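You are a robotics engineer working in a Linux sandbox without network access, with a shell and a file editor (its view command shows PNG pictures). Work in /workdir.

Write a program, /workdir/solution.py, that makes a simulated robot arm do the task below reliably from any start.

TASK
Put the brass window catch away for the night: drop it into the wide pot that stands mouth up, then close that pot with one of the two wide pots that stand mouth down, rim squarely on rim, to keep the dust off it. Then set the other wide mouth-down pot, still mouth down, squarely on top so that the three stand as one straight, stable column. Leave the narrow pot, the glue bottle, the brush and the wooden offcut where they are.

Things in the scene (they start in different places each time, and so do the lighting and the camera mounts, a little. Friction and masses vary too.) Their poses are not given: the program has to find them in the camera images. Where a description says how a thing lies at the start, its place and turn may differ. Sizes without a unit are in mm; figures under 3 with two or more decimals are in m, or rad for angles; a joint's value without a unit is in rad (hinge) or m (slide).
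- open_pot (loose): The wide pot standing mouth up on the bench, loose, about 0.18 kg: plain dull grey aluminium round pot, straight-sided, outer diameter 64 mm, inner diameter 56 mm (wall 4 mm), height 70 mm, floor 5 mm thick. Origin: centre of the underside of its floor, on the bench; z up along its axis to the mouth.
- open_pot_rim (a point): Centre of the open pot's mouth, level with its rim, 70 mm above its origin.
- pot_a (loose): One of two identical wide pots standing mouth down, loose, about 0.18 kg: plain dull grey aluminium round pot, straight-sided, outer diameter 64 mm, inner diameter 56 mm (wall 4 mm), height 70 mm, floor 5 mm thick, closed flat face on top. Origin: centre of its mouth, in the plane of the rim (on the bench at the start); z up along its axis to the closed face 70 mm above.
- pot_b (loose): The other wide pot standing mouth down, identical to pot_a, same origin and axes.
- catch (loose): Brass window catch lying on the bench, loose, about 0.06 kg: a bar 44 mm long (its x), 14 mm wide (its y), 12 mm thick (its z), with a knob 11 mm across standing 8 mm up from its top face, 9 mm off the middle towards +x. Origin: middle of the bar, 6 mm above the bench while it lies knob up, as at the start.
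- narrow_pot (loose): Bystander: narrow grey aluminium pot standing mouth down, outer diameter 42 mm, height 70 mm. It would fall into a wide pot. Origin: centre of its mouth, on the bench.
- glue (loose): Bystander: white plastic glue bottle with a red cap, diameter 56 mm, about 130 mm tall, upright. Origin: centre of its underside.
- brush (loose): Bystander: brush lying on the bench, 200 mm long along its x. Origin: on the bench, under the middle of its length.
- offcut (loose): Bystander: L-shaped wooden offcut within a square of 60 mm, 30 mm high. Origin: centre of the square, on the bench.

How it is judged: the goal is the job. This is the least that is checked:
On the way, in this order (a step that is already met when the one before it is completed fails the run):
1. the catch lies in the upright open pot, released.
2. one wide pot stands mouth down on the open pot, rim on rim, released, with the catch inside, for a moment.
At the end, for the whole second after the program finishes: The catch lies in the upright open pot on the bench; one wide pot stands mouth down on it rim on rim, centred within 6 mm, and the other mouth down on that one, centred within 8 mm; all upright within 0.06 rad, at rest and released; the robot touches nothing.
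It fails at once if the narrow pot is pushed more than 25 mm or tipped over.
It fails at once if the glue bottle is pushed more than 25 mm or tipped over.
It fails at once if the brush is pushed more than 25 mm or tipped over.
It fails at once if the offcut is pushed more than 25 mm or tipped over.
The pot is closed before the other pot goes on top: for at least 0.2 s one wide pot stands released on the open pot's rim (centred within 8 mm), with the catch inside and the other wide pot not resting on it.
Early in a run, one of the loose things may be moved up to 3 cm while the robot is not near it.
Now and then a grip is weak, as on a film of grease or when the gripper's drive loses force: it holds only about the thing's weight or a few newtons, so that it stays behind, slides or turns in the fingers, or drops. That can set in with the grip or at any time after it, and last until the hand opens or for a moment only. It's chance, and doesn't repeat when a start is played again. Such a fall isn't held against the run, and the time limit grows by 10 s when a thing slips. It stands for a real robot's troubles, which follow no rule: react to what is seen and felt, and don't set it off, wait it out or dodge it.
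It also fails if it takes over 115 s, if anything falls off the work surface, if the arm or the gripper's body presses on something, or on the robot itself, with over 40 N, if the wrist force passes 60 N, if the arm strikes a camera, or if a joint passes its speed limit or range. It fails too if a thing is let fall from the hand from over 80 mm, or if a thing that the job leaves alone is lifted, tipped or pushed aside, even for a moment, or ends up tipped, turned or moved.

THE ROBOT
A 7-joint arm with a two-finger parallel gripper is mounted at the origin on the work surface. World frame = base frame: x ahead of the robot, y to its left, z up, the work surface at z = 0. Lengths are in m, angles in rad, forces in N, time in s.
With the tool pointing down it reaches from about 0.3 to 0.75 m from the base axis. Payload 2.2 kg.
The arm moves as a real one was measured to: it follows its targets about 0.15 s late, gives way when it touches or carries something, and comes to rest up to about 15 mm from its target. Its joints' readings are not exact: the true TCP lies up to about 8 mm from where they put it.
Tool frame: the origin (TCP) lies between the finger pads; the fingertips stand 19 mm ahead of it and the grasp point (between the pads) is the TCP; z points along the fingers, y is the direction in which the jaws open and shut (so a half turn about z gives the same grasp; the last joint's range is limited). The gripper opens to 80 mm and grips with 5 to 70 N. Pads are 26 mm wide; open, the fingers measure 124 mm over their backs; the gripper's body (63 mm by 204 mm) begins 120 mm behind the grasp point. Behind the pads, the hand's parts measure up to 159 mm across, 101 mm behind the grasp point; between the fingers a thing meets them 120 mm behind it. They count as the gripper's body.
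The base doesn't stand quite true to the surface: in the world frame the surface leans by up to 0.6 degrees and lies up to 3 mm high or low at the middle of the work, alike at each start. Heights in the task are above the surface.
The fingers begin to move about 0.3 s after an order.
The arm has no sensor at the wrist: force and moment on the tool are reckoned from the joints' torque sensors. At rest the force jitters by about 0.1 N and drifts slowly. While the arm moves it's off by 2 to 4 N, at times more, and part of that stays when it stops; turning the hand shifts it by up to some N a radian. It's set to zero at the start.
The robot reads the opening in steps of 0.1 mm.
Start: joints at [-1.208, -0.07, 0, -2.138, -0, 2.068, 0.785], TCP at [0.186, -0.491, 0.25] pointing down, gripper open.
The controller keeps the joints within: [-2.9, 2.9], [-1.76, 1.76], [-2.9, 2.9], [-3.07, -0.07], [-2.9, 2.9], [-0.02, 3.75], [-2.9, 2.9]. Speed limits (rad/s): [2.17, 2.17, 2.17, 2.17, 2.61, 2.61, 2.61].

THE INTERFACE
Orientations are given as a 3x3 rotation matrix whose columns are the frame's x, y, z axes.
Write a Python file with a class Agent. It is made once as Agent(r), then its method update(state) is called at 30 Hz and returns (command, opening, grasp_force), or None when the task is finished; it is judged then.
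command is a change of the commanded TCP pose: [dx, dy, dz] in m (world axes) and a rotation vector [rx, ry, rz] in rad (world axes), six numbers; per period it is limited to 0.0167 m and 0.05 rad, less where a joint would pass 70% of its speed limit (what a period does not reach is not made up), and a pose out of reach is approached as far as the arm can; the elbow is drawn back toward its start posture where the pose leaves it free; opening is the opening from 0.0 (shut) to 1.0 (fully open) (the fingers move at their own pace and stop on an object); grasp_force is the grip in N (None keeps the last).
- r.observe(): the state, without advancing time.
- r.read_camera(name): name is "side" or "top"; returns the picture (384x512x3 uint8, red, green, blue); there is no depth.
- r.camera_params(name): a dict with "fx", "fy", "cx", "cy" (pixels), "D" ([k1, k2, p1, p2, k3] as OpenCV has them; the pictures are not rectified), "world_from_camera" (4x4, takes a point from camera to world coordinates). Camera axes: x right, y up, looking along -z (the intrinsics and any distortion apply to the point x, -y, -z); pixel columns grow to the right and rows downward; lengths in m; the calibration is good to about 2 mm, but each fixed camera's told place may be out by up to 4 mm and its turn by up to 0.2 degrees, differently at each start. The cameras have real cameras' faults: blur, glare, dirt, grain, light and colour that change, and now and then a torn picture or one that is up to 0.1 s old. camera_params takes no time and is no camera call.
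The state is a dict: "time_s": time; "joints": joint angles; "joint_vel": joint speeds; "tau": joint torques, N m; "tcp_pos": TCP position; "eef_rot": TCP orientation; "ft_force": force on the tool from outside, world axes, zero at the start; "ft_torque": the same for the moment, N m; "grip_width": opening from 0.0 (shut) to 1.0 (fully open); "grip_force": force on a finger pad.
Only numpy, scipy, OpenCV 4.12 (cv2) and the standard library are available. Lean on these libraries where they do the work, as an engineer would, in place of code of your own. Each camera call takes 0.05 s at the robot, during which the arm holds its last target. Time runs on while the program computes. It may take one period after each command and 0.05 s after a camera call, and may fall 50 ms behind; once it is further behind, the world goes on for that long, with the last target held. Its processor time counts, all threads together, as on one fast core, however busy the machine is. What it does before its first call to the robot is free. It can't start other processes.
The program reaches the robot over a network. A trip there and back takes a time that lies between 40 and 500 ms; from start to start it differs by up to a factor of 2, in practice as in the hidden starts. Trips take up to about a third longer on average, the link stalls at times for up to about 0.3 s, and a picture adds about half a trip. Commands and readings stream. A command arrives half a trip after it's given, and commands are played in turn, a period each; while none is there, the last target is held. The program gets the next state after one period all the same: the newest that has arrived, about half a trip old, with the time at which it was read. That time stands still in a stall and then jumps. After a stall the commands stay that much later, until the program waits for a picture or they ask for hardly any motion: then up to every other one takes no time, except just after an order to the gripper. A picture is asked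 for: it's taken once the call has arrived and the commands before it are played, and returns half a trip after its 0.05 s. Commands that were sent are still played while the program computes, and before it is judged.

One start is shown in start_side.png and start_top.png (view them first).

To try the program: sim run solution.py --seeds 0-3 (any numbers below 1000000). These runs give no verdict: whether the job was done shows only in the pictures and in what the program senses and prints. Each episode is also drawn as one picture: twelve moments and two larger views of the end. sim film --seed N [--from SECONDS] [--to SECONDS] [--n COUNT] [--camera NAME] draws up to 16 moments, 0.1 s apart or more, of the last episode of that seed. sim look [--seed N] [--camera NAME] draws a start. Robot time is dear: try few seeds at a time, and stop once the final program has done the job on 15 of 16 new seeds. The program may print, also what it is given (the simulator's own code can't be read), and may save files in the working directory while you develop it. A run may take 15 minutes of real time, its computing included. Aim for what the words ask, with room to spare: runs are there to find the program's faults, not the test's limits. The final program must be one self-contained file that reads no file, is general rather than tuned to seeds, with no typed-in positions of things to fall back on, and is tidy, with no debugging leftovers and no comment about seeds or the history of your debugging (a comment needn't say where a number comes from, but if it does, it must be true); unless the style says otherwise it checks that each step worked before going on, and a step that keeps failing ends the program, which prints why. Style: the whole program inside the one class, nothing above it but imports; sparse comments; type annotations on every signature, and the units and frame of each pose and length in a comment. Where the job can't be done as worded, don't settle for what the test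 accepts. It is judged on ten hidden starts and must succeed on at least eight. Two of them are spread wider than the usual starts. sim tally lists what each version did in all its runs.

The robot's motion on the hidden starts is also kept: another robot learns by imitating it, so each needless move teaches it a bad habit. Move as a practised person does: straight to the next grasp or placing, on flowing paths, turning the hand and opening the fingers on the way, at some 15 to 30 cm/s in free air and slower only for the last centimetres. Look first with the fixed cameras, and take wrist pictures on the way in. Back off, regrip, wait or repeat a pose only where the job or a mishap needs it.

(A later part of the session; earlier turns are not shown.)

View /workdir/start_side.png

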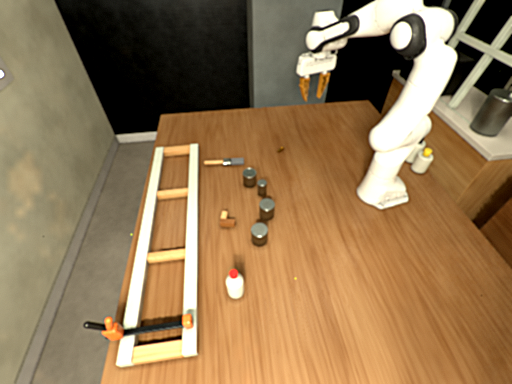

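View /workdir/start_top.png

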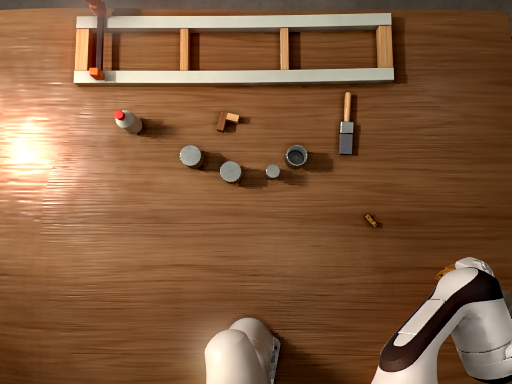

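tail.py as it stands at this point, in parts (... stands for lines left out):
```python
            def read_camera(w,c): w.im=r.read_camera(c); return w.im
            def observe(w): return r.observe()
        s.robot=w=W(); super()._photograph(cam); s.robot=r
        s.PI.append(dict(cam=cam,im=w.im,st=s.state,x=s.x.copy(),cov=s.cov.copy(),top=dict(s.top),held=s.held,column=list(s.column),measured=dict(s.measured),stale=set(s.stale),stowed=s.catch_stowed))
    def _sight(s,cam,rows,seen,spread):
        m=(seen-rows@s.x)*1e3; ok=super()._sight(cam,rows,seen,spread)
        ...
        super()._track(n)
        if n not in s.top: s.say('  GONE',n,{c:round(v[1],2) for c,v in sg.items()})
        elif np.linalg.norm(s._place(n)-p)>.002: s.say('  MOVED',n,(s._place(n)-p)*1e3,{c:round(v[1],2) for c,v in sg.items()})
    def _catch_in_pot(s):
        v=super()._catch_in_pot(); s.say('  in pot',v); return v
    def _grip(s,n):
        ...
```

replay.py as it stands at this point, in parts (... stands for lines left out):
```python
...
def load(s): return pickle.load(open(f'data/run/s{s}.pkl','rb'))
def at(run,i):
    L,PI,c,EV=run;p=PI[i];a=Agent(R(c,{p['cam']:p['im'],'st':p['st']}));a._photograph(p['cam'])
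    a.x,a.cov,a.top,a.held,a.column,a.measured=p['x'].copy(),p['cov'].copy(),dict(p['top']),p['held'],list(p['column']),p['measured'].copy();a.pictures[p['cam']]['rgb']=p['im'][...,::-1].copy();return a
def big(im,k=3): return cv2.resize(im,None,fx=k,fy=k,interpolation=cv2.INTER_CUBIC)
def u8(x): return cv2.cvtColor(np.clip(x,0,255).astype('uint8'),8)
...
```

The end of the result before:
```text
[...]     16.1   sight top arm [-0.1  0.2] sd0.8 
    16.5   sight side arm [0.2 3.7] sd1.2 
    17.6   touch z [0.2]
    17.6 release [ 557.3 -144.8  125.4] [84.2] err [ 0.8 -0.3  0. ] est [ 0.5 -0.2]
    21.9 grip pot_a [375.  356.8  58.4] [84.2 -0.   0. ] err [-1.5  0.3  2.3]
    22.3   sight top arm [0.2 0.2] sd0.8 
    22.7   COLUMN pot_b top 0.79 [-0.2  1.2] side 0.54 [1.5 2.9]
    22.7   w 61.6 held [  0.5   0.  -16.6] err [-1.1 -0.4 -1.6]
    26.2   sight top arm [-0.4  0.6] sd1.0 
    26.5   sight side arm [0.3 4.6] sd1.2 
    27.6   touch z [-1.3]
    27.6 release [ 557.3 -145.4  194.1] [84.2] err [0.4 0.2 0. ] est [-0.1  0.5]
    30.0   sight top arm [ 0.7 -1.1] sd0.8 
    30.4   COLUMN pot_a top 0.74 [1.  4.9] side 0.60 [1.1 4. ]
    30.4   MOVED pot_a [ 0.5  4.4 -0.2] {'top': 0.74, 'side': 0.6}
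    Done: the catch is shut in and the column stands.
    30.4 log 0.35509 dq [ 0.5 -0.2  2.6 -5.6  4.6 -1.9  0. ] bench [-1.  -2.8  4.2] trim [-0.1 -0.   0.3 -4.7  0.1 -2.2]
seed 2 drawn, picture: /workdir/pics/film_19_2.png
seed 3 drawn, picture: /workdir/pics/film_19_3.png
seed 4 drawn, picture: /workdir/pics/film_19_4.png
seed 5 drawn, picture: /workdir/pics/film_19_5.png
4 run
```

```bash
cd /workdir; cat > bundle.py <<'E'
from replay import *
from kin import *
import sys,re
seeds=sorted(int(re.findall(r's(\d+)\.',f)[0]) for f in glob.glob('data/run/s*.pkl'))
def build(s):
    run=load(s);L,PI,c,EV=run;a=at(run,0);sl=a.slot
    t=np.array([l[0]['time_s'] for l in L]);Q=np.array([l[0]['joints'] for l in L]);d=np.zeros(7);Dr=[d]
    for dq in np.diff(Q,axis=0): d=np.clip(d+dq/.001,-1,1);Dr.append(d)
    gen={n:0 for n in [*a.RADIUS,'held']};E=[];px=None
    for st,rows,miss,sp,x,ok in EV:
        for n in a.RADIUS:
            if px is not None and np.linalg.norm((x-px)[sl[n]])>.006: gen[n]+=1
        px=x
        if not ok: continue
        if np.isscalar(sp) and sp==.0006: gen['held']+=1
        cam=next((k for k in a.CAMERAS if rows[:,sl[k]].any()),None);Jq=rows[:,:7];arm=Jq.any()
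        y=miss+rows[:,:-1]@x[:-1];col={'dq':Jq,'Sdq':Jq,'Sbench':rows[:,sl['bench']],'bench':rows[:,sl['bench']]}
        for k in a.CAMERAS: col[k+'t']=rows[:,sl[k]][:,:3];col[k+'r']=rows[:,sl[k]][:,3:]
        for n in gen:
            if rows[:,sl[n]].any(): col[f'#{n}{gen[n]}']=rows[:,sl[n]]*([1,0,1] if n=='held' else 1)
        i=min(np.searchsorted(t,st['time_s']),len(t)-1)
        col['Sflex']=col['flex']=Jq*st['tau'];col['Sback']=col['back']=Jq*Dr[i];col['Sscale']=col['scale']=Jq*(st['joints']-[0,.2,0,-2.2,0,2.4,0])
        if 'cal' in st: y=y+Jq@st['cal']
        kind='grasp' if (np.isscalar(sp) and sp==.0006) else 'rel' if not cam and len(miss)==2 else 'touch' if not cam else cam+('arm' if arm else '')
        sp=np.broadcast_to(sp,len(miss)).copy()
        if cam:
            ac=rows[:,sl[cam]][:,:3];ray=np.cross(*ac);ax=c[cam]['world_from_camera'][:3,2];col[cam+'f']=col['S'+cam+'f']=(ac@ax)[:,None]*np.linalg.norm(rows[0,sl[cam]][3:])*abs(ray@ax)
            if arm and cam=='top':
                col['Scap']=ac@frames(st['joints'])[5,:3,:3];y=y+col['Scap']@(np.array(st.get('cap',(.091,.068,0)))-(.091,.068,0))
            if cam=='side': col['Sheldb' if arm else 'Ssideb']=ac[:,2:]
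            if arm and cam=='side' and s<2: sp[:]=.002
        if kind=='touch' and rows[:,sl['catch']].any()==0 and not rows[:,sl['held']].any(): col['Stip']=np.ones((1,1))
        if any(rows[:,sl[n]].any() for n in ('glue','catch')): continue
        E.append((col,y,sp,kind))
    return E
D={s:build(s) for s in seeds}
def solve(pri,show=False,ns={}):
    ids={};n=0;P=[]
    for s,E in D.items():
        for col,*_ in E:
            for k,v in col.items():
                key=(k,-1 if k[0]=='S' else s)
                if (k in pri or k[0]=='#') and key not in ids: ids[key]=slice(n,n+v.shape[1]);n+=v.shape[1];P+=list(np.broadcast_to(pri.get(k,3.),v.shape[1]))
    A=[];Y=[];K=[];SP=[]
    for s,E in D.items():
        for col,y,sp,kind in E:
            r=np.zeros((len(y),n));sp=sp*ns.get(kind,1)
            for k,v in col.items():
                key=(k,-1 if k[0]=='S' else s)
                if key in ids: r[:,ids[key]]=v
            A.append(r/sp[:,None]);Y.append(y/sp);K+=[kind+str(i) for i in range(len(y))];SP+=list(sp)
    P=np.array(P);A=np.vstack(A)*P;Y=np.concatenate(Y);H=A.T@A+np.eye(n);z=np.linalg.solve(H,A.T@Y);r=Y-A@z;K=np.array(K)
    ev=r@r+z@z+np.linalg.slogdet(H)[1]+2*np.log(SP).sum()
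    if show:
        sd=np.sqrt(np.diag(np.linalg.inv(H)))*P
        for k,v in ids.items():
            if k[1]==-1 or k[0]=='dq': print(k,np.round((z*P)[v]*1e3,3),'+-',sd[v]*1e3)
        print({str(k):round(float(np.sqrt(np.mean((r*SP)[K==k]**2))*1e3),2) for k in np.unique(K)})
    return ev
base=dict(dq=.0035,topt=.0025,sidet=.0025,topr=.002,sider=.002,Sbench=[.002,.006,.006])
if __name__=='__main__':
    opts=dict(Scap=.005,Sdq=.0035,Sflex=1e-4,Sback=.001,back=.0007,Sscale=.003,scale=.003,topf=.003,sidef=.003,Stopf=.003,Ssidef=.003,Sheldb=.003,Ssideb=.002,Stip=.002,bench=[.001,.002,.002])
    cur=dict(base);e0=solve(cur)
    for it in range(9):
        c=[(solve({**cur,k:v})-e0,k,v) for k,v in opts.items() if k not in cur]+[(solve({**cur,k:cur[k]*f})-e0,k,cur[k]*f) for k in ('dq','topt','topr','sidet','sider') for f in (.5,1.5)]
        c.sort(key=lambda x:x[0]);print([(round(float(a),1),k,v) for a,k,v in c[:5]])
        if c[0][0]>-1: break
        cur[c[0][1]]=c[0][2];e0+=c[0][0]
    solve(cur,True)
E
python3 bundle.py
```

```text
[(-9.2, 'Sdq', 0.0035), (-6.5, 'Sflex', 0.0001), (-2.5, 'Stip', 0.002), (-2.5, 'topr', 0.001), (-1.5, 'Ssidef', 0.003)]
[(-10.8, 'dq', 0.00175), (-2.2, 'topr', 0.001), (-1.5, 'topt', 0.00125), (-1.4, 'sidet', 0.00125), (-1.0, 'Stip', 0.002)]
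[(-4.9, 'dq', 0.000875), (-2.1, 'topr', 0.001), (-1.3, 'Stip', 0.002), (-1.1, 'sidet', 0.00125), (-1.0, 'Ssidef', 0.003)]
[(-1.9, 'topr', 0.001), (-1.6, 'Stip', 0.002), (-1.4, 'dq', 0.0004375), (-1.1, 'Ssidef', 0.003), (-1.1, 'sidet', 0.00125)]
[(-1.8, 'Stip', 0.002), (-1.2, 'dq', 0.0004375), (-1.1, 'Sflex', 0.0001), (-1.1, 'Ssidef', 0.003), (-0.9, 'sidet', 0.00125)]
[(-1.7, 'sidet', 0.00125), (-1.6, 'Ssidef', 0.003), (-1.4, 'dq', 0.0004375), (-1.1, 'sider', 0.001), (-1.1, 'Sflex', 0.0001)]
[(-2.6, 'Ssidef', 0.003), (-1.6, 'sidef', 0.003), (-1.4, 'dq', 0.0004375), (-1.3, 'Sflex', 0.0001), (-0.1, 'Sscale', 0.003)]
[(-1.5, 'dq', 0.0004375), (-0.7, 'Sflex', 0.0001), (-0.4, 'sidet', 0.000625), (-0.2, 'sidef', 0.003), (0.1, 'topr', 0.0005)]
[(-1.0, 'Sflex', 0.0001), (-0.4, 'sidet', 0.000625), (-0.3, 'dq', 0.00021875), (-0.2, 'sidef', 0.003), (0.4, 'topr', 0.0005)]
('dq', 0) [-0.01  0.06 -0.02 -0.08  0.01  0.04  0.  ] +- [0.43 0.43 0.43 0.43 0.44 0.43 0.44]
('Sdq', -1) [-1.3  -0.75  4.04 -6.43  2.89 -0.37 -0.  ] +- [1.77 1.48 1.96 1.38 1.94 1.38 3.5 ]
('Sbench', -1) [-3.15 -0.13  6.72] +- [0.96 2.49 1.07]
('Ssidef', -1) [-3.28] +- [1.7]
('Stip', -1) [-2.43] +- [1.09]
('dq', 1) [ 0.07  0.12  0.06 -0.12 -0.01 -0.03 -0.  ] +- [0.43 0.42 0.43 0.43 0.44 0.43 0.44]
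('dq', 2) [ 0.1  -0.08  0.1   0.14 -0.05  0.01 -0.  ] +- [0.42 0.42 0.43 0.43 0.43 0.44 0.44]
('dq', 3) [-0.04 -0.08  0.    0.08 -0.01  0.05 -0.  ] +- [0.43 0.42 0.43 0.43 0.44 0.43 0.44]
('dq', 4) [-0.11  0.02 -0.07 -0.11  0.03 -0.07  0.  ] +- [0.43 0.43 0.43 0.43 0.44 0.43 0.44]
('dq', 5) [-0.04 -0.06 -0.   -0.01  0.07 -0.01 -0.  ] +- [0.42 0.43 0.43 0.43 0.44 0.43 0.44]
{'grasp0': 0.16, 'grasp1': 0.1, 'rel0': 0.52, 'rel1': 0.59, 'side0': 0.69, 'side1': 0.81, 'sidearm0': 0.93, 'sidearm1': 0.66, 'top0': 0.21, 'top1': 0.17, 'toparm0': 0.52, 'toparm1': 0.4, 'touch0': 0.33}
```

```bash
cd /workdir; python3 - <<'E'
from bundle import *
solve(dict(base,dq=.0007,Sdq=.0035,topr=.0012,sider=.0012,topt=.002,sidet=.002),True,{'sidearm':np.array([1,.5])})
cv2.imwrite('/tmp/a.png',np.vstack([trace(4),trace(3)]))
T=[];h=(.07,.07)
r=load(3)
for i in (0,1,3):
    a=at(r,i);c=at(r,2)._place('catch');n=r[1][i]['cam'];a.x=at(r,2).x;T+=[big(a._view(n,'rgb',c,h),4),big(u8(400*a._view(n,'brass',c,h)),4)]
for s in range(6):
    r=load(s)
    for i,p in enumerate(r[1]):
        if p['cam']=='top' and p['stowed']:
            a=at(r,i);c=a._place('open_pot');T+=[big(a._view('top','rgb',c,h),4),big(u8(220+150*a._view('top','grey',c,h)),4)];break
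cv2.imwrite('/tmp/b.png',sheet(T,6))
E
```

View /tmp/a.png

View /tmp/b.png

```text
('dq', 0) [-0.03  0.18 -0.04 -0.18  0.02  0.09  0.  ] +- [0.66 0.66 0.67 0.67 0.7  0.68 0.7 ]
('Sdq', -1) [-1.12  0.09  4.27 -6.99  2.81 -0.61 -0.  ] +- [1.79 1.42 1.97 1.33 1.97 1.33 3.5 ]
('Sbench', -1) [-1.68 -1.27  6.72] +- [0.61 2.46 1.02]
('dq', 1) [ 0.2   0.29  0.17 -0.32 -0.01 -0.04 -0.  ] +- [0.66 0.65 0.67 0.66 0.7  0.68 0.7 ]
('dq', 2) [ 0.17 -0.18  0.17  0.35 -0.18 -0.01 -0.  ] +- [0.66 0.65 0.66 0.67 0.69 0.69 0.7 ]
('dq', 3) [-0.13 -0.21 -0.01  0.23 -0.02  0.14 -0.  ] +- [0.67 0.65 0.67 0.66 0.7  0.67 0.7 ]
('dq', 4) [-0.2   0.03 -0.14 -0.24  0.07 -0.15  0.  ] +- [0.66 0.67 0.67 0.67 0.7  0.68 0.7 ]
('dq', 5) [-0.07 -0.1   0.03 -0.12  0.22 -0.05 -0.  ] +- [0.65 0.66 0.66 0.66 0.69 0.67 0.7 ]
{'grasp0': 0.23, 'grasp1': 0.11, 'rel0': 0.57, 'rel1': 0.67, 'side0': 0.71, 'side1': 0.92, 'sidearm0': 0.95, 'sidearm1': 0.75, 'top0': 0.21, 'top1': 0.17, 'toparm0': 0.53, 'toparm1': 0.41, 'touch0': 0.39}
```

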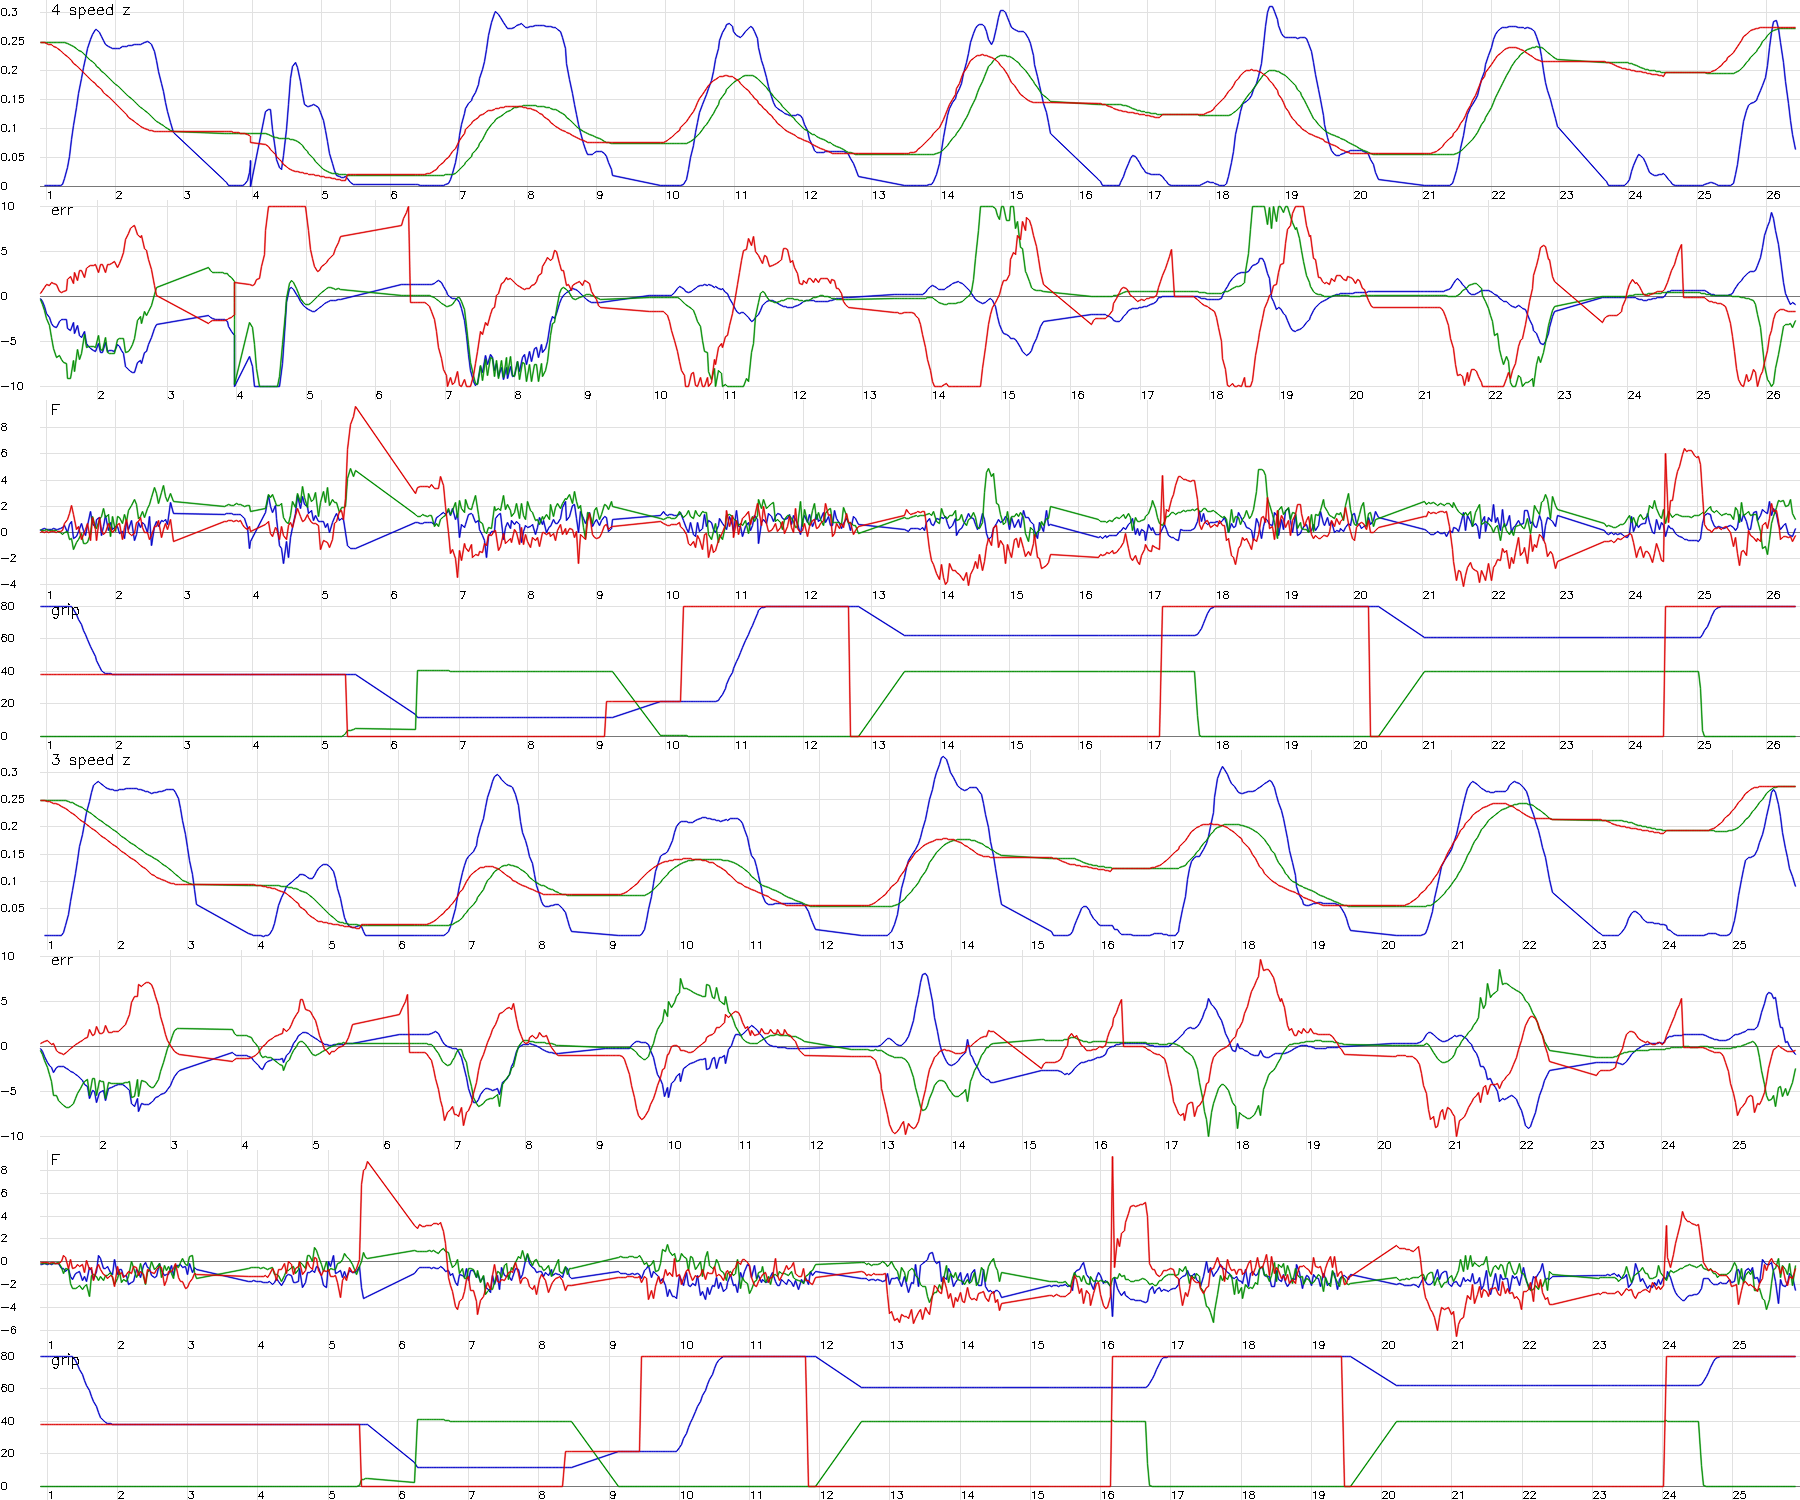

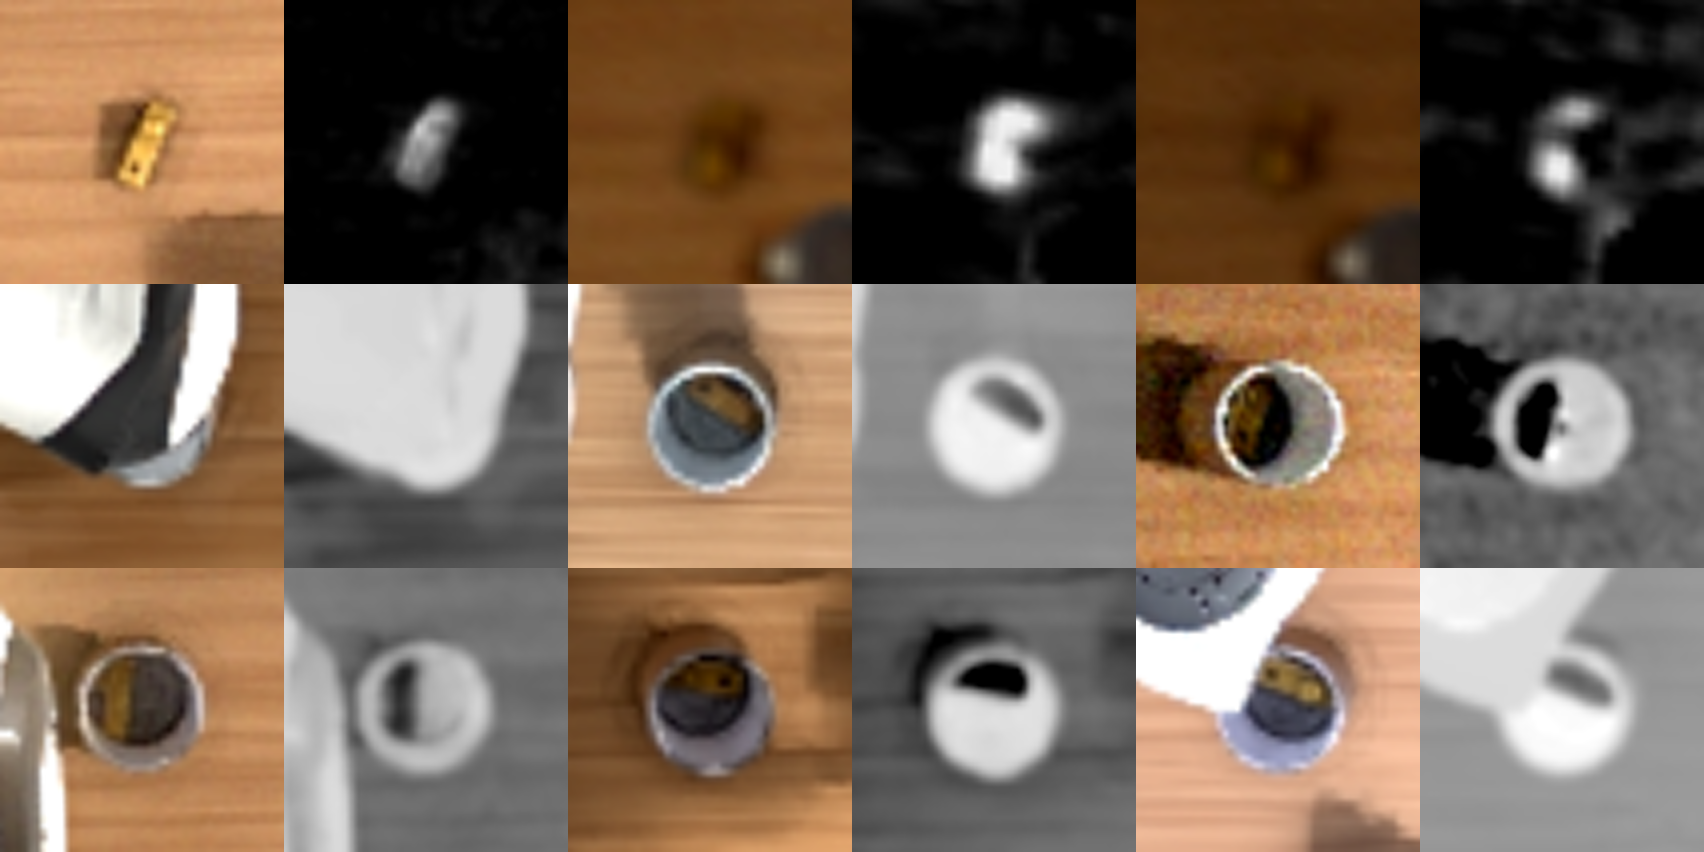

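```bash
cd /workdir; python3 - <<'E'
from ed import Ed
with Ed() as e:
    e.r("    # Capsules round","""    # Calibration that the filter starts from: true minus read joint angles, and the bench's
    # level at the middle of the work (m) and slopes along x and y.
    JOINT_ERRORS = (-0.0011, 0.0001, 0.0043, -0.007, 0.0028, -0.0006, 0.0)
    BENCH = (-0.0017, -0.0013, 0.0067)
    # Capsules round""")
    e.r("[0.0025] * 3 + [0.002] * 3","[0.002] * 3 + [0.0015] * 3")
    e.r('"joints": [0.0035] * 7','"joints": [0.002] * 7');e.r('"bench": [0.002, 0.005, 0.005]','"bench": [0.0015, 0.003, 0.003]')
    e.r("        self.x = np.eye(ends[-1])[-1]\n","        self.x = np.eye(ends[-1])[-1]\n        self.x[self.slot[\"joints\"]], self.x[self.slot[\"bench\"]] = self.JOINT_ERRORS, self.BENCH\n")
    e.r('self._loosen("joints", 0.0004)','self._loosen("joints", 0.0003)')
    e.span("        # For each camera and thing","        self.column =","""        # By (camera, thing): its score when first found, how far off it appears (m, world axes),
        # and whether it is due to be measured anew.
        self.usual: dict[tuple[str, str], float] = {}
        self.bias: dict[tuple[str, str], np.ndarray] = {}
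        self.stale: set[tuple[str, str]] = set()
        self.tries: Counter[str] = Counter()
""")
    e.span("    def _job(","    def _width(",'''    def _job(self) -> Iterator[None]:
        self._survey()
        while name := self._next_thing():
            self.tries[name] += 1
            try:
                yield from self._stow_catch() if name == "catch" else self._stack(name)
            except self.Mishap as mishap:
                if self.tries[name] >= self.TRIES:
                    raise self.GiveUp(f"{name} failed {self.TRIES} times, lastly: {mishap}") from None
                print(f"Recovering: {mishap}")
                yield from self._recover(name)
        print("Done: the catch is shut in and the column stands.")

    def _next_thing(self) -> str | None:
        if self.held:
            return self.held
        if not self.catch_stowed:
            return "catch"
        if self._askew():
            return self.column[-1]
        free = [name for name in self.COVERS if name not in self.column]
        return max(free, key=self._view_of_mouth, default=None)

    def _view_of_mouth(self, name: str) -> float:
        """How far, m, the arm keeps out of the top camera's view of the open pot at a thing."""
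        frames = self._frames(self._joints_for(np.r_[self._place(name), np.pi / 2, 0, 0]))
        return float(self._arm_gap("top", self._place("open_pot"), frames))

    def _askew(self) -> bool:
        if len(self.column) < 2:
            return False
        lower, upper = (self.x[self.slot[name]] for name in self.column[-2:])
        return bool(np.linalg.norm(upper - lower) > (0.004 if len(self.column) == 2 else 0.005))

    def _stow_catch(self) -> Iterator[None]:
        if not self.held:
            yield from self._pick_catch()
        # The fingertips stop 14 mm inside the mouth, where they still have room to open.
        tcp = self._place("open_pot") + [0, 0, self.TIP - 0.014]
        yaw = self._jaw_yaw("open_pot", tcp, self.pose[3], 0.0)
        if (yield from self._travel(self._reach(tcp, (yaw, 0, 0)), feel=0.024)):
            # Blocked again after a fresh look, only the catch's end is on the rim, and it tips in.
            self.tries["rim"] += 1
            if self.tries["rim"] == 1:
                raise self.Mishap("the catch met the pot's rim")
        self._check_hold()
        self.held, self.opening = None, self._width() + 0.0095
        yield from self._look(skip="open_pot")
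        yield from self._release(self.opening)
        self.catch_stowed = True
        self._loosen("open_pot", 0.001)

    def _pick_catch(self) -> Iterator[None]:
        self.opening = self.CATCH_OPENING
        if self.tries["catch"] == 1:
            cameras = [cam for cam in self.CAMERAS if (cam, "catch") in self.usual]
            above = self._above(self._catch_grasp(), 0.025)
            yield from self._travel(self._vantage(above, self._place("catch"), cameras, 0.025),
                                    from_above=False)
            yield from self._look()
            self._check_scene()
        if not (yield from self._travel(self._catch_grasp(), touch=0.006)):
            raise self.Mishap("the bench was not felt at the catch")
        self._learn_bench(self._hand_points(self.state["eef_rot"], self.opening)[:, 2].min())
        self._halt(self.pose[:3] + [0, 0, 0.0015])
        yield from self._grip("catch")

    def _stack(self, name: str) -> Iterator[None]:
        base = [pot for pot in self.column if pot != name][-1]
        view = self._place(base) - self._eye("side")
        show = np.arctan2(view[1], view[0])  # the yaw that shows the pot between the fingers
        if not self.held:
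            tcp = self._place(name) - [0, 0, self.POT_GRIP_DEPTH]
            grasp = self._reach(tcp, (self._jaw_yaw(name, tcp, show, 2.0), 0, 0))
            if (yield from self._travel(grasp, feel=0.04, opening=self.STROKE)):
                raise self.Mishap(f"a finger came down on something at {name}")
            yield from self._grip(name)

        tcp = self._place(base) + [0, 0, self.POT_HEIGHT - self.POT_GRIP_DEPTH]
        yaw = self._jaw_yaw(base, tcp, show, 20.0)
        yield from self._travel(self._seat(base, yaw) + [0, 0, 0.018, 0, 0, 0])
        yield from self._set_down(base, yaw)
        rim = self._held_map(self.POT_HEIGHT)
        self._put(name, rim @ self.x, self.top[base] + self.POT_HEIGHT)
        self._equate((self._thing_map(name, self.top[base]) - rim)[:2], 0.001)
        yield from self._release(self.STROKE)
        self.column.append(name)
        if len(self.column) == 3:
            yield from self._draw_back(self._place(name), 0.04)
            self._check_scene()

    def _set_down(self, base: str, yaw: float) -> Iterator[None]:
        """Lines the held pot up over base by sight and lowers it until it bears."""
        self._loosen("held", (0.0005, 0.0, 0.0007))
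        before = self.x.copy(), self.cov.copy()
        yield from self._look_at_held()
        for attempt in range(3):
            if attempt:
                yield from self._follow(np.linspace(self.pose, self.pose + [0, 0, 0.01, 0, 0, 0]))
            seat = self._seat(base, yaw)
            way = seat + (self.pose - seat) * np.linspace(1, 0, 40)[:, None] ** [4, 4, 1, 1, 1, 1]
            yield from self._touch_down(way, np.full(len(way), self.SLOW), 0.007)
            gap = self._held_map(self.POT_HEIGHT) - self._thing_map(base, self.top[base])
            slid = abs(gap[2] @ self.x) > 0.0035
            if slid:
                # The side camera takes a slide in the fingers for a shift, so its look is redone.
                self.x, self.cov = before[0].copy(), before[1].copy()
                self._loosen("held", (0.003, 0.0, 0.02))
            self._equate(gap[2:], 0.0008)
            if slid:
                yield from self._look_at_held()
            if np.linalg.norm(gap[:2] @ self.x) < 0.0028:
                return

    def _grip(self, name: str) -> Iterator[None]:
        """Shuts the fingers on a thing and checks the scene while they close."""
        self.opening = 0.0
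        yield from self._look(skip=name)
        self._check_scene(name)
        widths = deque([np.inf], maxlen=3)
        for _ in range(45):
            widths.append(self._width())
            if self._width() < self._grip_range(name)[1] and np.ptp(widths) < 0.0003:
                break
            yield
        if not self._grip_range(name)[0] < self._width() < self._grip_range(name)[1]:
            raise self.Mishap(f"the fingers shut to {self._width() * 1000:.0f} mm on {name}")
        if name != "catch":
            # The jaws centre the pot; across them and along the fingers it stays where it stood.
            self._loosen("held", (0.05, 0.0, 0.05))
            gap = self._held_map(0.0) - self._thing_map(name, self.top[name])
            self._equate(self.state["eef_rot"].T[[0, 2]] @ gap, 0.0006)
        if name in self.column:
            self.column.remove(name)
        self._forget(name)
        self.held = name

    def _release(self, opening: float) -> Iterator[None]:
        """Opens the fingers to opening, m, and waits until they have let go."""
        self.held, self.opening = None, opening
        start = self._width()
        for _ in range(60):
            if self._width() > min(start + 0.002, opening - 0.002):
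                return
            yield
        raise self.GiveUp("the fingers do not open")

    def _recover(self, name: str) -> Iterator[None]:
        """Draws back until the top camera sees the spot, and finds what has gone astray."""
        spot = self.state["tcp_pos"][:2]
        if self._lost():
            self.held = None
        elif self._missing():
            spot = self.x[self.slot[self._missing()[0]]]
        if not self.held:
            yield from self._release(self.CATCH_OPENING if name == "catch" else self.STROKE)
        for margin in (0.07, 0.16, 0.3):
            yield from self._draw_back(np.r_[spot, 0.03], margin)
            self._search()
            if not self._missing():
                return
        raise self.GiveUp(f"{' and '.join(self._missing())} fell over or cannot be seen")

    def _draw_back(self, point: np.ndarray, margin: float) -> Iterator[None]:
        """Moves up and aside until the top camera sees margin m around point, and looks."""
        above = self._above(self.pose, 0.03) * [1, 1, 1, 1, 0, 0]
        yield from self._travel(self._vantage(above, point, ["top"], margin), from_above=False)
        yield from self._look()

    def _check_scene(self, gripped: str = "") -> None:
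        """Checks that what has been done so far still holds."""
        if self._missing():
            raise self.Mishap(f"{self._missing()[0]} is not where it was")
        if gripped in self.COVERS and not self.catch_stowed:
            raise self.Mishap("the catch is not in the pot")
        if gripped not in self.column and self._askew():
            raise self.Mishap(f"{self.column[-1]} does not stand squarely")

    def _check_hold(self) -> None:
        if self._lost():
            raise self.Mishap(f"{self.held} slipped out of the fingers")

    def _missing(self) -> list[str]:
        needed = ["open_pot", *self.COVERS] + ([] if self.catch_stowed else ["catch"])
        return [name for name in needed if name not in self.top and name != self.held]

    @staticmethod
    def _grip_range(name: str) -> tuple[float, float]:
        """The gaps between the pads, m, at which they hold a thing."""
        return (0.006, 0.023) if name == "catch" else (0.055, 0.066)

''')
    e.r("""self._width() < (0.008 if self.held == "catch" else 0.055)""","self._width() < self._grip_range(self.held)[0]")
    e.s=e.s.replace("""            if self._lost():
                raise self.Mishap(f"{self.held} slipped out of the fingers")
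""","            self._check_hold()\n")
    e.r("        self.load = 0.0  # N\n","");e.r("tool[2] * self.load","tool[2] * self.WEIGHT.get(self.held, 0)")
    e.r("    POT_WEIGHT = 1.8\n    CATCH_WEIGHT = 0.6\n","")
    e.r('''"glue": 0.130, "catch": 0.011}\n''','''"glue": 0.130, "catch": 0.011}\n    WEIGHT = {"pot_a": 1.8, "pot_b": 1.8, "catch": 0.6}  # N\n''')
    e.r("TRIES = 4","TRIES = 5")
    # recover: a fresh mishap during recovery, and fingers shut inside the mouth
    e.span("        while name := self._next_thing():",'        print("Done','''        name, upset = self._next_thing(), False
        while name:
            try:
                if upset:
                    yield from self._recover(name)
                else:
                    yield from self._stow_catch() if name == "catch" else self._stack(name)
                name, upset = self._next_thing(), False
            except self.Mishap as mishap:
                self.failures[name] += 1
                if self.failures[name] == self.TRIES:
                    raise self.GiveUp(f"moving {name} keeps failing: {mishap}") from None
                print(f"Recovering: {mishap}")
                upset = True
''')
    e.r('if self.tries["catch"] == 1:','if not self.failures:');e.s=e.s.replace("self.tries","self.failures")
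    e.span("        if self._lost():\n            self.held = None","            self._search()",'''        opening = self.CATCH_OPENING if name == "catch" else self.STROKE
        if self._lost():
            self.held = None
        elif not self.held:
            spot = self.x[self.slot[self._missing()[0]]] if self._missing() else spot
            yield from self._release(opening)
        for margin in (0.07, 0.16, 0.3):
            yield from self._draw_back(np.r_[spot, 0.03], margin, None if self.held else opening)
''')
    e.r("    def _draw_back(self, point: np.ndarray, margin: float) ->","    def _draw_back(self, point: np.ndarray, margin: float,\n                   opening: float | None = None) ->")
    e.r("""        yield from self._travel(self._vantage(above, point, ["top"], margin), from_above=False)
""","""        away = self._vantage(above, point, ["top"], margin)
        yield from self._travel(away, opening=opening, from_above=False)
""")
    e.r("margin: float = 0.04)","margin: float)")
    e.r("hang = self.POT_HEIGHT - self.POT_GRIP_DEPTH if","hang = self.POT_HEIGHT - 0.008 if")
    # contact
    e.r("""            yield from self._touch_down(way, limits, touch)
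            return True
""","""            return (yield from self._touch_down(way, limits, touch))
""")
    e.r("limits: np.ndarray, creep: float) -> Iterator[None]:","limits: np.ndarray,\n                    creep: float) -> Generator[None, None, bool]:")
    e.span("        if not (yield from self._follow(way, limits, creep","    def _follow","        return (yield from self._follow(way, limits, creep + 0.045))\n\n")
    e.r("push[2] > 4.5:","push[2] > 4.0 and self._sink_rate() < 0.01:")
    e.r("    def _wait(",'''    def _sink_rate(self) -> float:
        """How fast the TCP is going down, m/s."""
        jacobian = self._jacobian(self._frames(self.state["joints"]), self.state["tcp_pos"])
        return float(-jacobian[2] @ self.state["joint_vel"])

    def _wait(''')
    # looking
    e.span("        for name in self.top:\n            self._remember","    def _sight_wrist",'''        for name in self.top:
            for cam, (seen, score) in self._sightings(name, 0.012).items():
                if score > self.LEAST_SCORE[name]:
                    self.usual[cam, name], self.bias[cam, name] = score, seen - self._place(name)

    def _look(self, skip: str = "") -> Iterator[None]:
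        """Takes both pictures and updates the hand and all things but skip."""
        yield from self._wait(0.1)
        self._photograph("top")
        self._sight_wrist()
        self._photograph("side")
        for name in [name for name in self.top if name != skip and name not in self.column[:-1]]:
            self._track(name)
        if self.catch_stowed and len(self.column) == 1 and self._catch_in_pot() is False:
            self.catch_stowed = not self._find("catch")

    def _look_at_held(self) -> Iterator[None]:
        yield from self._wait(0.17)
        self._photograph("side")
        self._check_hold()
        rows = self._held_map(0.0)
        centre = rows @ self.x
        seen, score = self._peak(self._score("side", self.held, centre, (0.016, 0.016)), centre)
        if score > 0.4:
            self._sight("side", rows, seen, np.array([0.0012, 0.0015 if score > 0.5 else 0.004]))

    def _search(self) -> None:
        """Looks for the missing things on the column, in the open pot and on the bench."""
        while len(self.column) > 1 and self.column[-1] not in self.top:
            self.column.pop()
            self._track(self.column[-1])
        for name in self._missing():
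            base = self.column[-1]
            if name == "catch" and self._catch_in_pot():
                self.catch_stowed = True
            elif name in self.COVERS and base in self.top and self._find(name, base):
                self.column.append(name)
            elif self._find(name) and name in self.COVERS and self._hollowness(name) > 0.3:
                self._forget(name)

    def _find(self, name: str, base: str = "") -> bool:
        """Searches the whole bench for a thing, or the top of the pot base."""
        top = self.HEIGHT[name] + self.top.get(base, 0.0)
        centre = np.r_[self.x[self.slot[base]] if base else self.WORK_MIDDLE, top]
        half = (0.03, 0.03) if base else self.WORK_HALF
        points = self._grid(centre, half)[::3, ::3]
        scores = {}
        for cam in self.CAMERAS:
            score = cv2.dilate(self._score(cam, name, centre, half), np.ones((7, 7)))[::3, ::3]
            likely = score > 0.5 * self.LEAST_SCORE[name]
            score[likely] *= self._in_view(cam, points[likely], name, 0.01)
            scores[cam] = score
        total = 1.5 * scores["top"] + scores["side"]
        for other in self.top.keys() - set(self.column if base else ()):
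            apart = np.linalg.norm(points[..., :2] - self.x[self.slot[other]], axis=-1)
            total[apart < self.RADIUS[name] + self.RADIUS[other] - 0.012] = -np.inf
        best = np.unravel_index(np.argmax(total), total.shape)
        shown = {cam: scores[cam][best] > self._least(cam, name) for cam in self.CAMERAS}
        found = shown["top"] if ("top", name) in self.usual else any(shown.values())
        if not found or (base and not shown["side"]):
            return False
        self._put(name, points[best], top)
        for cam, (seen, score) in self._sightings(name, 0.016).items():
            self._measure(cam, name, seen, score)
        return True

    def _track(self, name: str) -> None:
        """Follows a thing that may have been moved, and forgets it if it has plainly gone."""
        near, place = self._sightings(name, 0.012), self._place(name)
        cameras = [cam for cam in near if (cam, name) in self.usual]
        slack = {"top": 0.003, "side": 0.008 if name == "catch" else 0.005}
        unmoved = [near[cam][1] > self._least(cam, name)
                   and np.linalg.norm(near[cam][0] - place) < slack[cam] for cam in cameras]
        if cameras and not any(unmoved):
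            far = self._sightings(name, 0.042)
            found = [far[cam][0] for cam in cameras
                     if far[cam][1] > self._least(cam, name) and (cam, name) != ("side", "catch")]
            if not found:
                if name == "catch" or ("top" in cameras and name in ("open_pot", *self.COVERS)):
                    self._forget(name)
                return
            self._put(name, found[0], self.top[name])
            near = self._sightings(name, 0.012)
        for cam, (seen, score) in near.items():
            self._measure(cam, name, seen, score)

    def _forget(self, name: str) -> None:
        del self.top[name]
        for cam in self.CAMERAS:
            self.bias.pop((cam, name), None)

    def _least(self, cam: str, name: str) -> float:
        """The score from which a thing counts as seen."""
        return max(self.LEAST_SCORE[name], 0.45 * self.usual.get((cam, name), 0.0))

    def _sightings(self, name: str, half: float) -> dict[str, tuple[np.ndarray, float]]:
        """Best point and score within half m of a thing, for each camera with a clear view."""
        centre, sightings = self._place(name), {}
        for cam in self.CAMERAS:
            if self._in_view(cam, centre, name, self.RADIUS[name]):
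                score = self._score(cam, name, centre + self.bias.get((cam, name), 0), (half, half))
                sightings[cam] = self._peak(score, centre)
        return sightings

    def _measure(self, cam: str, name: str, seen: np.ndarray, score: float) -> None:
        # A second picture of an unmoved thing repeats the first one's error, so it is left out.
        if score < self._least(cam, name) or (cam, name) not in self.stale:
            return
        spread = {"glue": 0.003, "catch": 0.0003 / score}.get(name, 0.0005 if score > 0.62 else 0.001)
        rows = self._thing_map(name, self.top[name])
        if not self._sight(cam, rows, seen, spread * (1.0 if cam == "top" else 2.2)):
            return
        if name == "catch" and ("top", name) in self.stale:
            fits = self._bar_scores(cam, seen, (0.0, 0.0)).ravel()
            self.catch_yaw = float(-np.angle(np.fft.fft(fits)[1]) / 2)
        self.stale.remove((cam, name))

''')
    e.r("if score > self.LEAST_SCORE[name]:\n                    self.usual","if score > 1.12 * self.LEAST_SCORE[name]:\n                    self.usual")
    e.span("    def _sight_held(","    def _hollowness","")
    e.span("    def _catch_in_pot(","    def _in_view",'''    def _catch_in_pot(self) -> bool | None:
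        """Whether the top camera sees brass inside the open pot; None if it has no view."""
        if "open_pot" not in self.top:
            return None
        centre, half = self._place("open_pot"), (0.03, 0.03)
        if not self._in_view("top", centre, "open_pot", 0.015):
            return None
        inside = np.linalg.norm(self._grid(centre, half) - centre, axis=-1) < 0.025
        grey = cv2.GaussianBlur(self._view("top", "grey", centre, half), (0, 0), 1.5)[inside]
        return bool(np.percentile(grey, 70) - np.percentile(grey, 4) > 0.3)

''')
E
python3 - <<'E'
s=open('tail.py').read()
s=s.replace("measured=dict(s.measured)","usual=dict(s.usual),bias=dict(s.bias)");open('tail.py','w').write(s)
s=open('replay.py').read()
s=s.replace("a.measured=","a.usual,a.bias,a.stale=").replace("p['measured'].copy()","dict(p.get('usual',{})),dict(p.get('bias',{})),set(p.get('stale',()))");open('replay.py','w').write(s)
s=open('mysim.py').read()
s=s.replace("    def rep(","    def _look_at_held(s):\n        yield from s._wait(.17);s._photograph('side');s.x[3]+=.003\n    def rep(");open('mysim.py','w').write(s)
E
OPENBLAS_NUM_THREADS=1 python3 mysim.py | grep -v '^ '
python3 - <<'E'
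from replay import *
sc=list(scenes());_,C,p0=sc[0];o=[];inp=[]
for s in range(64):
    a=Agent(R(C,dict(p0,top=cv2.imread(f'data/look/top_{s}.png')[...,::-1].copy(),side=p0['side']*0+100)))
    for c in a.CAMERAS: a._photograph(c)
    f=[a._find(n) for n in ("glue", "open_pot", *a.COVERS, "narrow_pot")]
    m=a._score('top','catch',np.r_[.53,0,.011],a.WORK_HALF);i,j=np.nonzero(m==ni.maximum_filter(m,31));v=np.sort(m[i,j])[::-1]
    h=max(("open_pot", *a.COVERS), key=a._hollowness);a.x[a.slot['open_pot']]=a.x[a.slot[h]]
    o.append('%d:%.2f/%.2f%s%s n%.2f'%(s,v[0],v[1],'' if all(f) else str(f),' INPOT' if a._catch_in_pot() else '',a._sightings('narrow_pot',.01)['top'][1]))
print(*o)
E
bash go.sh 6-9
```

```text
0
Done: the catch is shut in and the column stands.
1
Done: the catch is shut in and the column stands.
4
Done: the catch is shut in and the column stands.
5
Done: the catch is shut in and the column stands.
seed 6: ran (28.42 s, 0.33 s of it while the program computed)
  peaks (forces smoothed over 0.04 s; joint_speed as a share of its limit): {'wrist_N': 11.16, 'joint_speed': 0.37}
  printed:
    5.0   sight top arm [-2.5  2.1] sd0.8 
    6.7   touch z [1.6]
    6.7 grip catch [359.1 292.4  23.8] [98.8  0.  -0. ] err [-0.2  1.1 -1.5]
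    7.1   sight top arm [ 0.6 -0.4] sd0.7 
    7.5   w 11.5 held [0. 0. 0.] err [ 1.7  1.  -1.3]
    10.5   sight top arm [ 0.4 -0.5] sd0.8 
    10.8 release [509.6   6.5  76.5] [98.8] err [-1.1 -0.1 -1.4] est 
    13.2 grip pot_a [ 522.5 -215.1   55.1] [93.8 -0.  -0. ] err [-0.7 -0.2 -0.2]
    13.6   sight top arm [ 0.2 -0.5] sd1.0 
    13.9   in pot True
    14.0   w 60.8 held [  0.2   0.  -16.3] err [-0.4  0.2 -1.2]
    16.3   sight side arm [-0.3  0.4] sd1.2 
    17.2   touch z [-0.2]
    17.2 release [508.1   6.9 125.1] [83.8] err [0.6 0.2 0. ] est [0.1 0.4]
    20.4 grip pot_b [ 615.1 -132.3   55.7] [83.8  0.  -0. ] err [-0.2 -0.2  6.5]
    20.9   sight top arm [0.5 0.7] sd0.8 
    21.2   COLUMN pot_a side 0.62 [ 0.9 -1.3]
    21.3   w 60.6 held [ -0.3   0.  -15.7] err [ 0.1  0.  -0.9]
    23.6   sight side arm [-0.7 -1.3] sd1.2 
    24.6   touch z [-0.7]
    24.6 release [508.3   6.6 195. ] [83.8] err [ 1.1 -0.2  0. ] est [ 0.6 -0.1]
    26.8   sight top arm [-1.2  0.5] sd0.8 
    27.0   COLUMN pot_b top 0.65 [1.2 0.5]
    Done: the catch is shut in and the column stands.
    27.0 log 0.38314 dq [ 0.2 -0.8  5.6 -6.5  2.5 -0.7 -0. ] bench [-1.1 -1.2  6.1] trim [-0.1  0.4  0.4 -0.9 -0.7 -5.3]
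seed 7: ran (30.16 s, 0.36 s of it while the program computed)
  peaks (forces smoothed over 0.04 s; joint_speed as a share of its limit): {'wrist_N': 8.4, 'joint_speed': 0.52}
  printed:
    4.2   sight top arm [-1.4 -0.4] sd0.7 
    4.6   MOVED pot_b [22.8  9.   0. ] {'side': 0.29}
    6.6   touch z [0.4]
    6.6 grip catch [649.7 -53.1  23.7] [ 24.2 -11.5   0. ] err [ 0.1 -0.5 -1.5]
    7.1   sight top arm [-0.7 -0.3] sd0.8 
    7.5   w 11.5 held [0. 0. 0.] err [ 1.7 -0.7 -0.9]
    9.9   sight top arm [0.3 0.4] sd0.8 
    10.3 release [655.2  36.9  76.8] [24.2] err [-0.9 -0.9 -1.1] est 
    12.9 grip pot_b [ 469.5 -105.7   55.4] [79.2 -0.  -0. ] err [-1.3  0.7 17.1]
    13.6   sight top arm [ 0.4 -0.6] sd0.8 
    14.0   in pot True
    14.0   w 61.6 held [  3.    0.  -15.9] err [-1.8 -2.7 -0.9]
    16.5   sight side arm [0.7 0.1] sd1.2 
    17.5   touch z [0.5]
    17.5 release [653.7  33.8 126.4] [89.2] err [-0.9 -1.   0. ] est [-1.6 -0.8]
    20.6 grip pot_a [568.5  82.6  56.9] [104.2  -0.   -0. ] err [ 0.5 -0.3  3.5]
    21.1   sight top arm [0.1 0.2] sd0.7 
    21.6   COLUMN pot_b
    21.6   w 61.7 held [  0.2   0.  -15.9] err [ 0.6 -0.3 -0.9]
    23.8   sight side arm [ 0.6 -1. ] sd1.2 
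    24.8   touch z [0.1]
    26.1   touch z [0.1]
    26.1 release [651.8  35.4 196.2] [94.2] err [-1.2  1.6  0. ] est [-1.8  2.1]
    28.4   sight top arm [-0.9  0.2] sd0.9 
    28.7   COLUMN pot_a top 0.71 [-1.7  3.2]
    Done: the catch is shut in and the column stands.
    28.7 log 0.34348 dq [-0.9  0.1  4.3 -6.9  3.2  0.  -0. ] bench [-1.4 -0.5  7.5] trim [  2.1  -0.3   0.2 -11.4  -4.2 -11.3]
seed 8: ran (30.68 s, 0.43 s of it while the program computed)
  peaks (forces smoothed over 0.04 s; joint_speed as a share of its limit): {'wrist_N': 10.12, 'joint_speed': 0.47}
  printed:
    4.9   sight top arm [-0.9 -1.7] sd0.9 
    5.2   GONE catch {'side': 0.16}
    Recovering: catch is not where it was
    5.2 release [389.4 256.4  94. ] [64.6] err [-0.7  2.3 -1.3] est 
    6.6   sight top arm [ 0.2 -0.3] sd0.9 
    6.9   in pot False
    8.8   touch z [-0.4]
    8.8 grip catch [406.7 262.9  23.6] [32.4 -0.  -0. ] err [-1.5 -0.6 -1.5]
    9.2   sight top arm [-0.7 -0.7] sd0.9 
    9.7   w 11.5 held [0. 0. 0.] err [ 1.4  1.2 -1.1]
    12.4   sight top arm [-0.6 -0.8] sd0.8 
    12.8 release [464.5  28.8  76.9] [32.4] err [-0.  -0.3 -1.2] est 
    15.3 grip pot_b [ 537.2 -199.1   55.4] [62.4 -0.  -0. ] err [ 0.1 -0.   0. ]
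    15.7   sight top arm [1.  0.2] sd0.8 
    16.0   in pot True
    16.1   w 61.5 held [ -0.7   0.  -16.2] err [ 0.3  0.3 -1.2]
    18.4   sight side arm [-0.3 -0.9] sd1.2 
    19.4   touch z [-0.5]
    19.4 release [464.8  29.  125.2] [72.4] err [0.6 0.6 0. ] est [-0.1  0.9]
    22.5 grip pot_a [654.8 -39.4  56.7] [72.4 -0.  -0. ] err [-0.3  0.1  1.6]
    22.9   sight top arm [ 0.8 -0.6] sd0.8 
    23.3   COLUMN pot_b side 0.72 [1.  0.4]
    23.3   w 61.5 held [  0.1   0.  -15.7] err [ 0.1 -0.  -0.9]
    25.8   sight side arm [-1.3 -2.2] sd1.2 
    26.8   touch z [-1.]
    26.8 release [464.7  28.7 195.3] [72.4] err [1.1 0.4 0. ] est [0.7 0.6]
    29.0   sight top arm [-1.1 -0.2] sd0.7 
    29.3   COLUMN pot_a top 0.69 [0.8 1.7]
    Done: the catch is shut in and the column stands.
    29.3 log 0.37713 dq [-1.5 -0.7  3.9 -7.   3.1 -0.6  0. ] bench [-0.7  0.   6. ] trim [-0.4  0.3  0.3 -1.2  1.6 -5.3]
seed 9: ran (26.55 s, 0.39 s of it while the program computed)
  peaks (forces smoothed over 0.04 s; joint_speed as a share of its limit): {'wrist_N': 8.6, 'joint_speed': 0.43}
  printed:
    3.9   sight top arm [3.  2.1] sd1.0 
    4.2   MOVED open_pot [-12.8  19.5   0.2] {'side': 0.44}
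    5.5   touch z [2.5]
    5.5 grip catch [ 668.7 -136.5   21.9] [-27.5  -0.    0. ] err [-0.8 -2.  -1.5]
    5.8   sight top arm [0.2 0.7] sd0.8 
    6.3   w 11.5 held [0. 0. 0.] err [ 0.8 -0.1 -1.2]
    9.0   sight top arm [1.5 1.1] sd0.7 
    9.3 release [511.4  47.8  77.2] [-27.5] err [-1.1  0.4 -1.6] est 
    11.9 grip pot_a [ 497.6 -211.6   55.1] [-87.5  -0.   -0. ] err [-0.6  0.2 -0.5]
    12.3   sight top arm [-0.   0.5] sd0.8 
    12.6   in pot True
    12.7   w 60.9 held [  0.3   0.  -16.5] err [-0.3  0.1 -1.4]
    15.1   sight side arm [ 0.2 -2.5] sd1.2 
    15.9   touch z [0.2]
    15.9 release [510.4  47.9 125.5] [-97.5] err [-0.3  0.4  0. ] est [-1.2  0.5]
    19.0 grip pot_b [440.5 130.5  57.4] [-87.5   0.   -0. ] err [-0.3  0.  -0.8]
    19.4   sight top arm [0.7 1.2] sd0.8 
    19.6   COLUMN pot_a top 0.57 [1.2 0.1]
    19.8   w 60.6 held [  0.7   0.  -16.2] err [-0.2  0.  -1.4]
    21.9   sight side arm [-0.1  1. ] sd1.2 
    22.8   touch z [-0.3]
    22.8 release [509.8  47.4 195.8] [-97.5] err [0.2 0.3 0. ] est [-0.3  0.4]
    24.9   sight top arm [-0.8  0.3] sd0.8 
    25.1   COLUMN pot_b top 0.57 [-0.7  2. ]
    Done: the catch is shut in and the column stands.
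    25.1 log 0.35422 dq [-0.7  1.   5.2 -6.   2.7 -0.6  0. ] bench [-1.5 -1.5  7.2] trim [ 0.9  0.6  0.5  8.6 -6.5 -4. ]
seed 6 drawn, picture: /workdir/pics/film_23_6.png
seed 7 drawn, picture: /workdir/pics/film_23_7.png
seed 8 drawn, picture: /workdir/pics/film_23_8.png
seed 9 drawn, picture: /workdir/pics/film_23_9.png
4 run
Traceback (most recent call last):
  File "<stdin>", line 8, in <module>
  File "/workdir/solution.py", line 854, in _hollowness
    centre, half = self._place(name), (0.032, 0.032)
                   ~~~~~~~~~~~^^^^^^
  File "/workdir/solution.py", line 655, in _place
    return self._thing_map(name, self.top[name]) @ self.x
                                 ~~~~~~~~^^^^^^
KeyError: 'pot_b'
```

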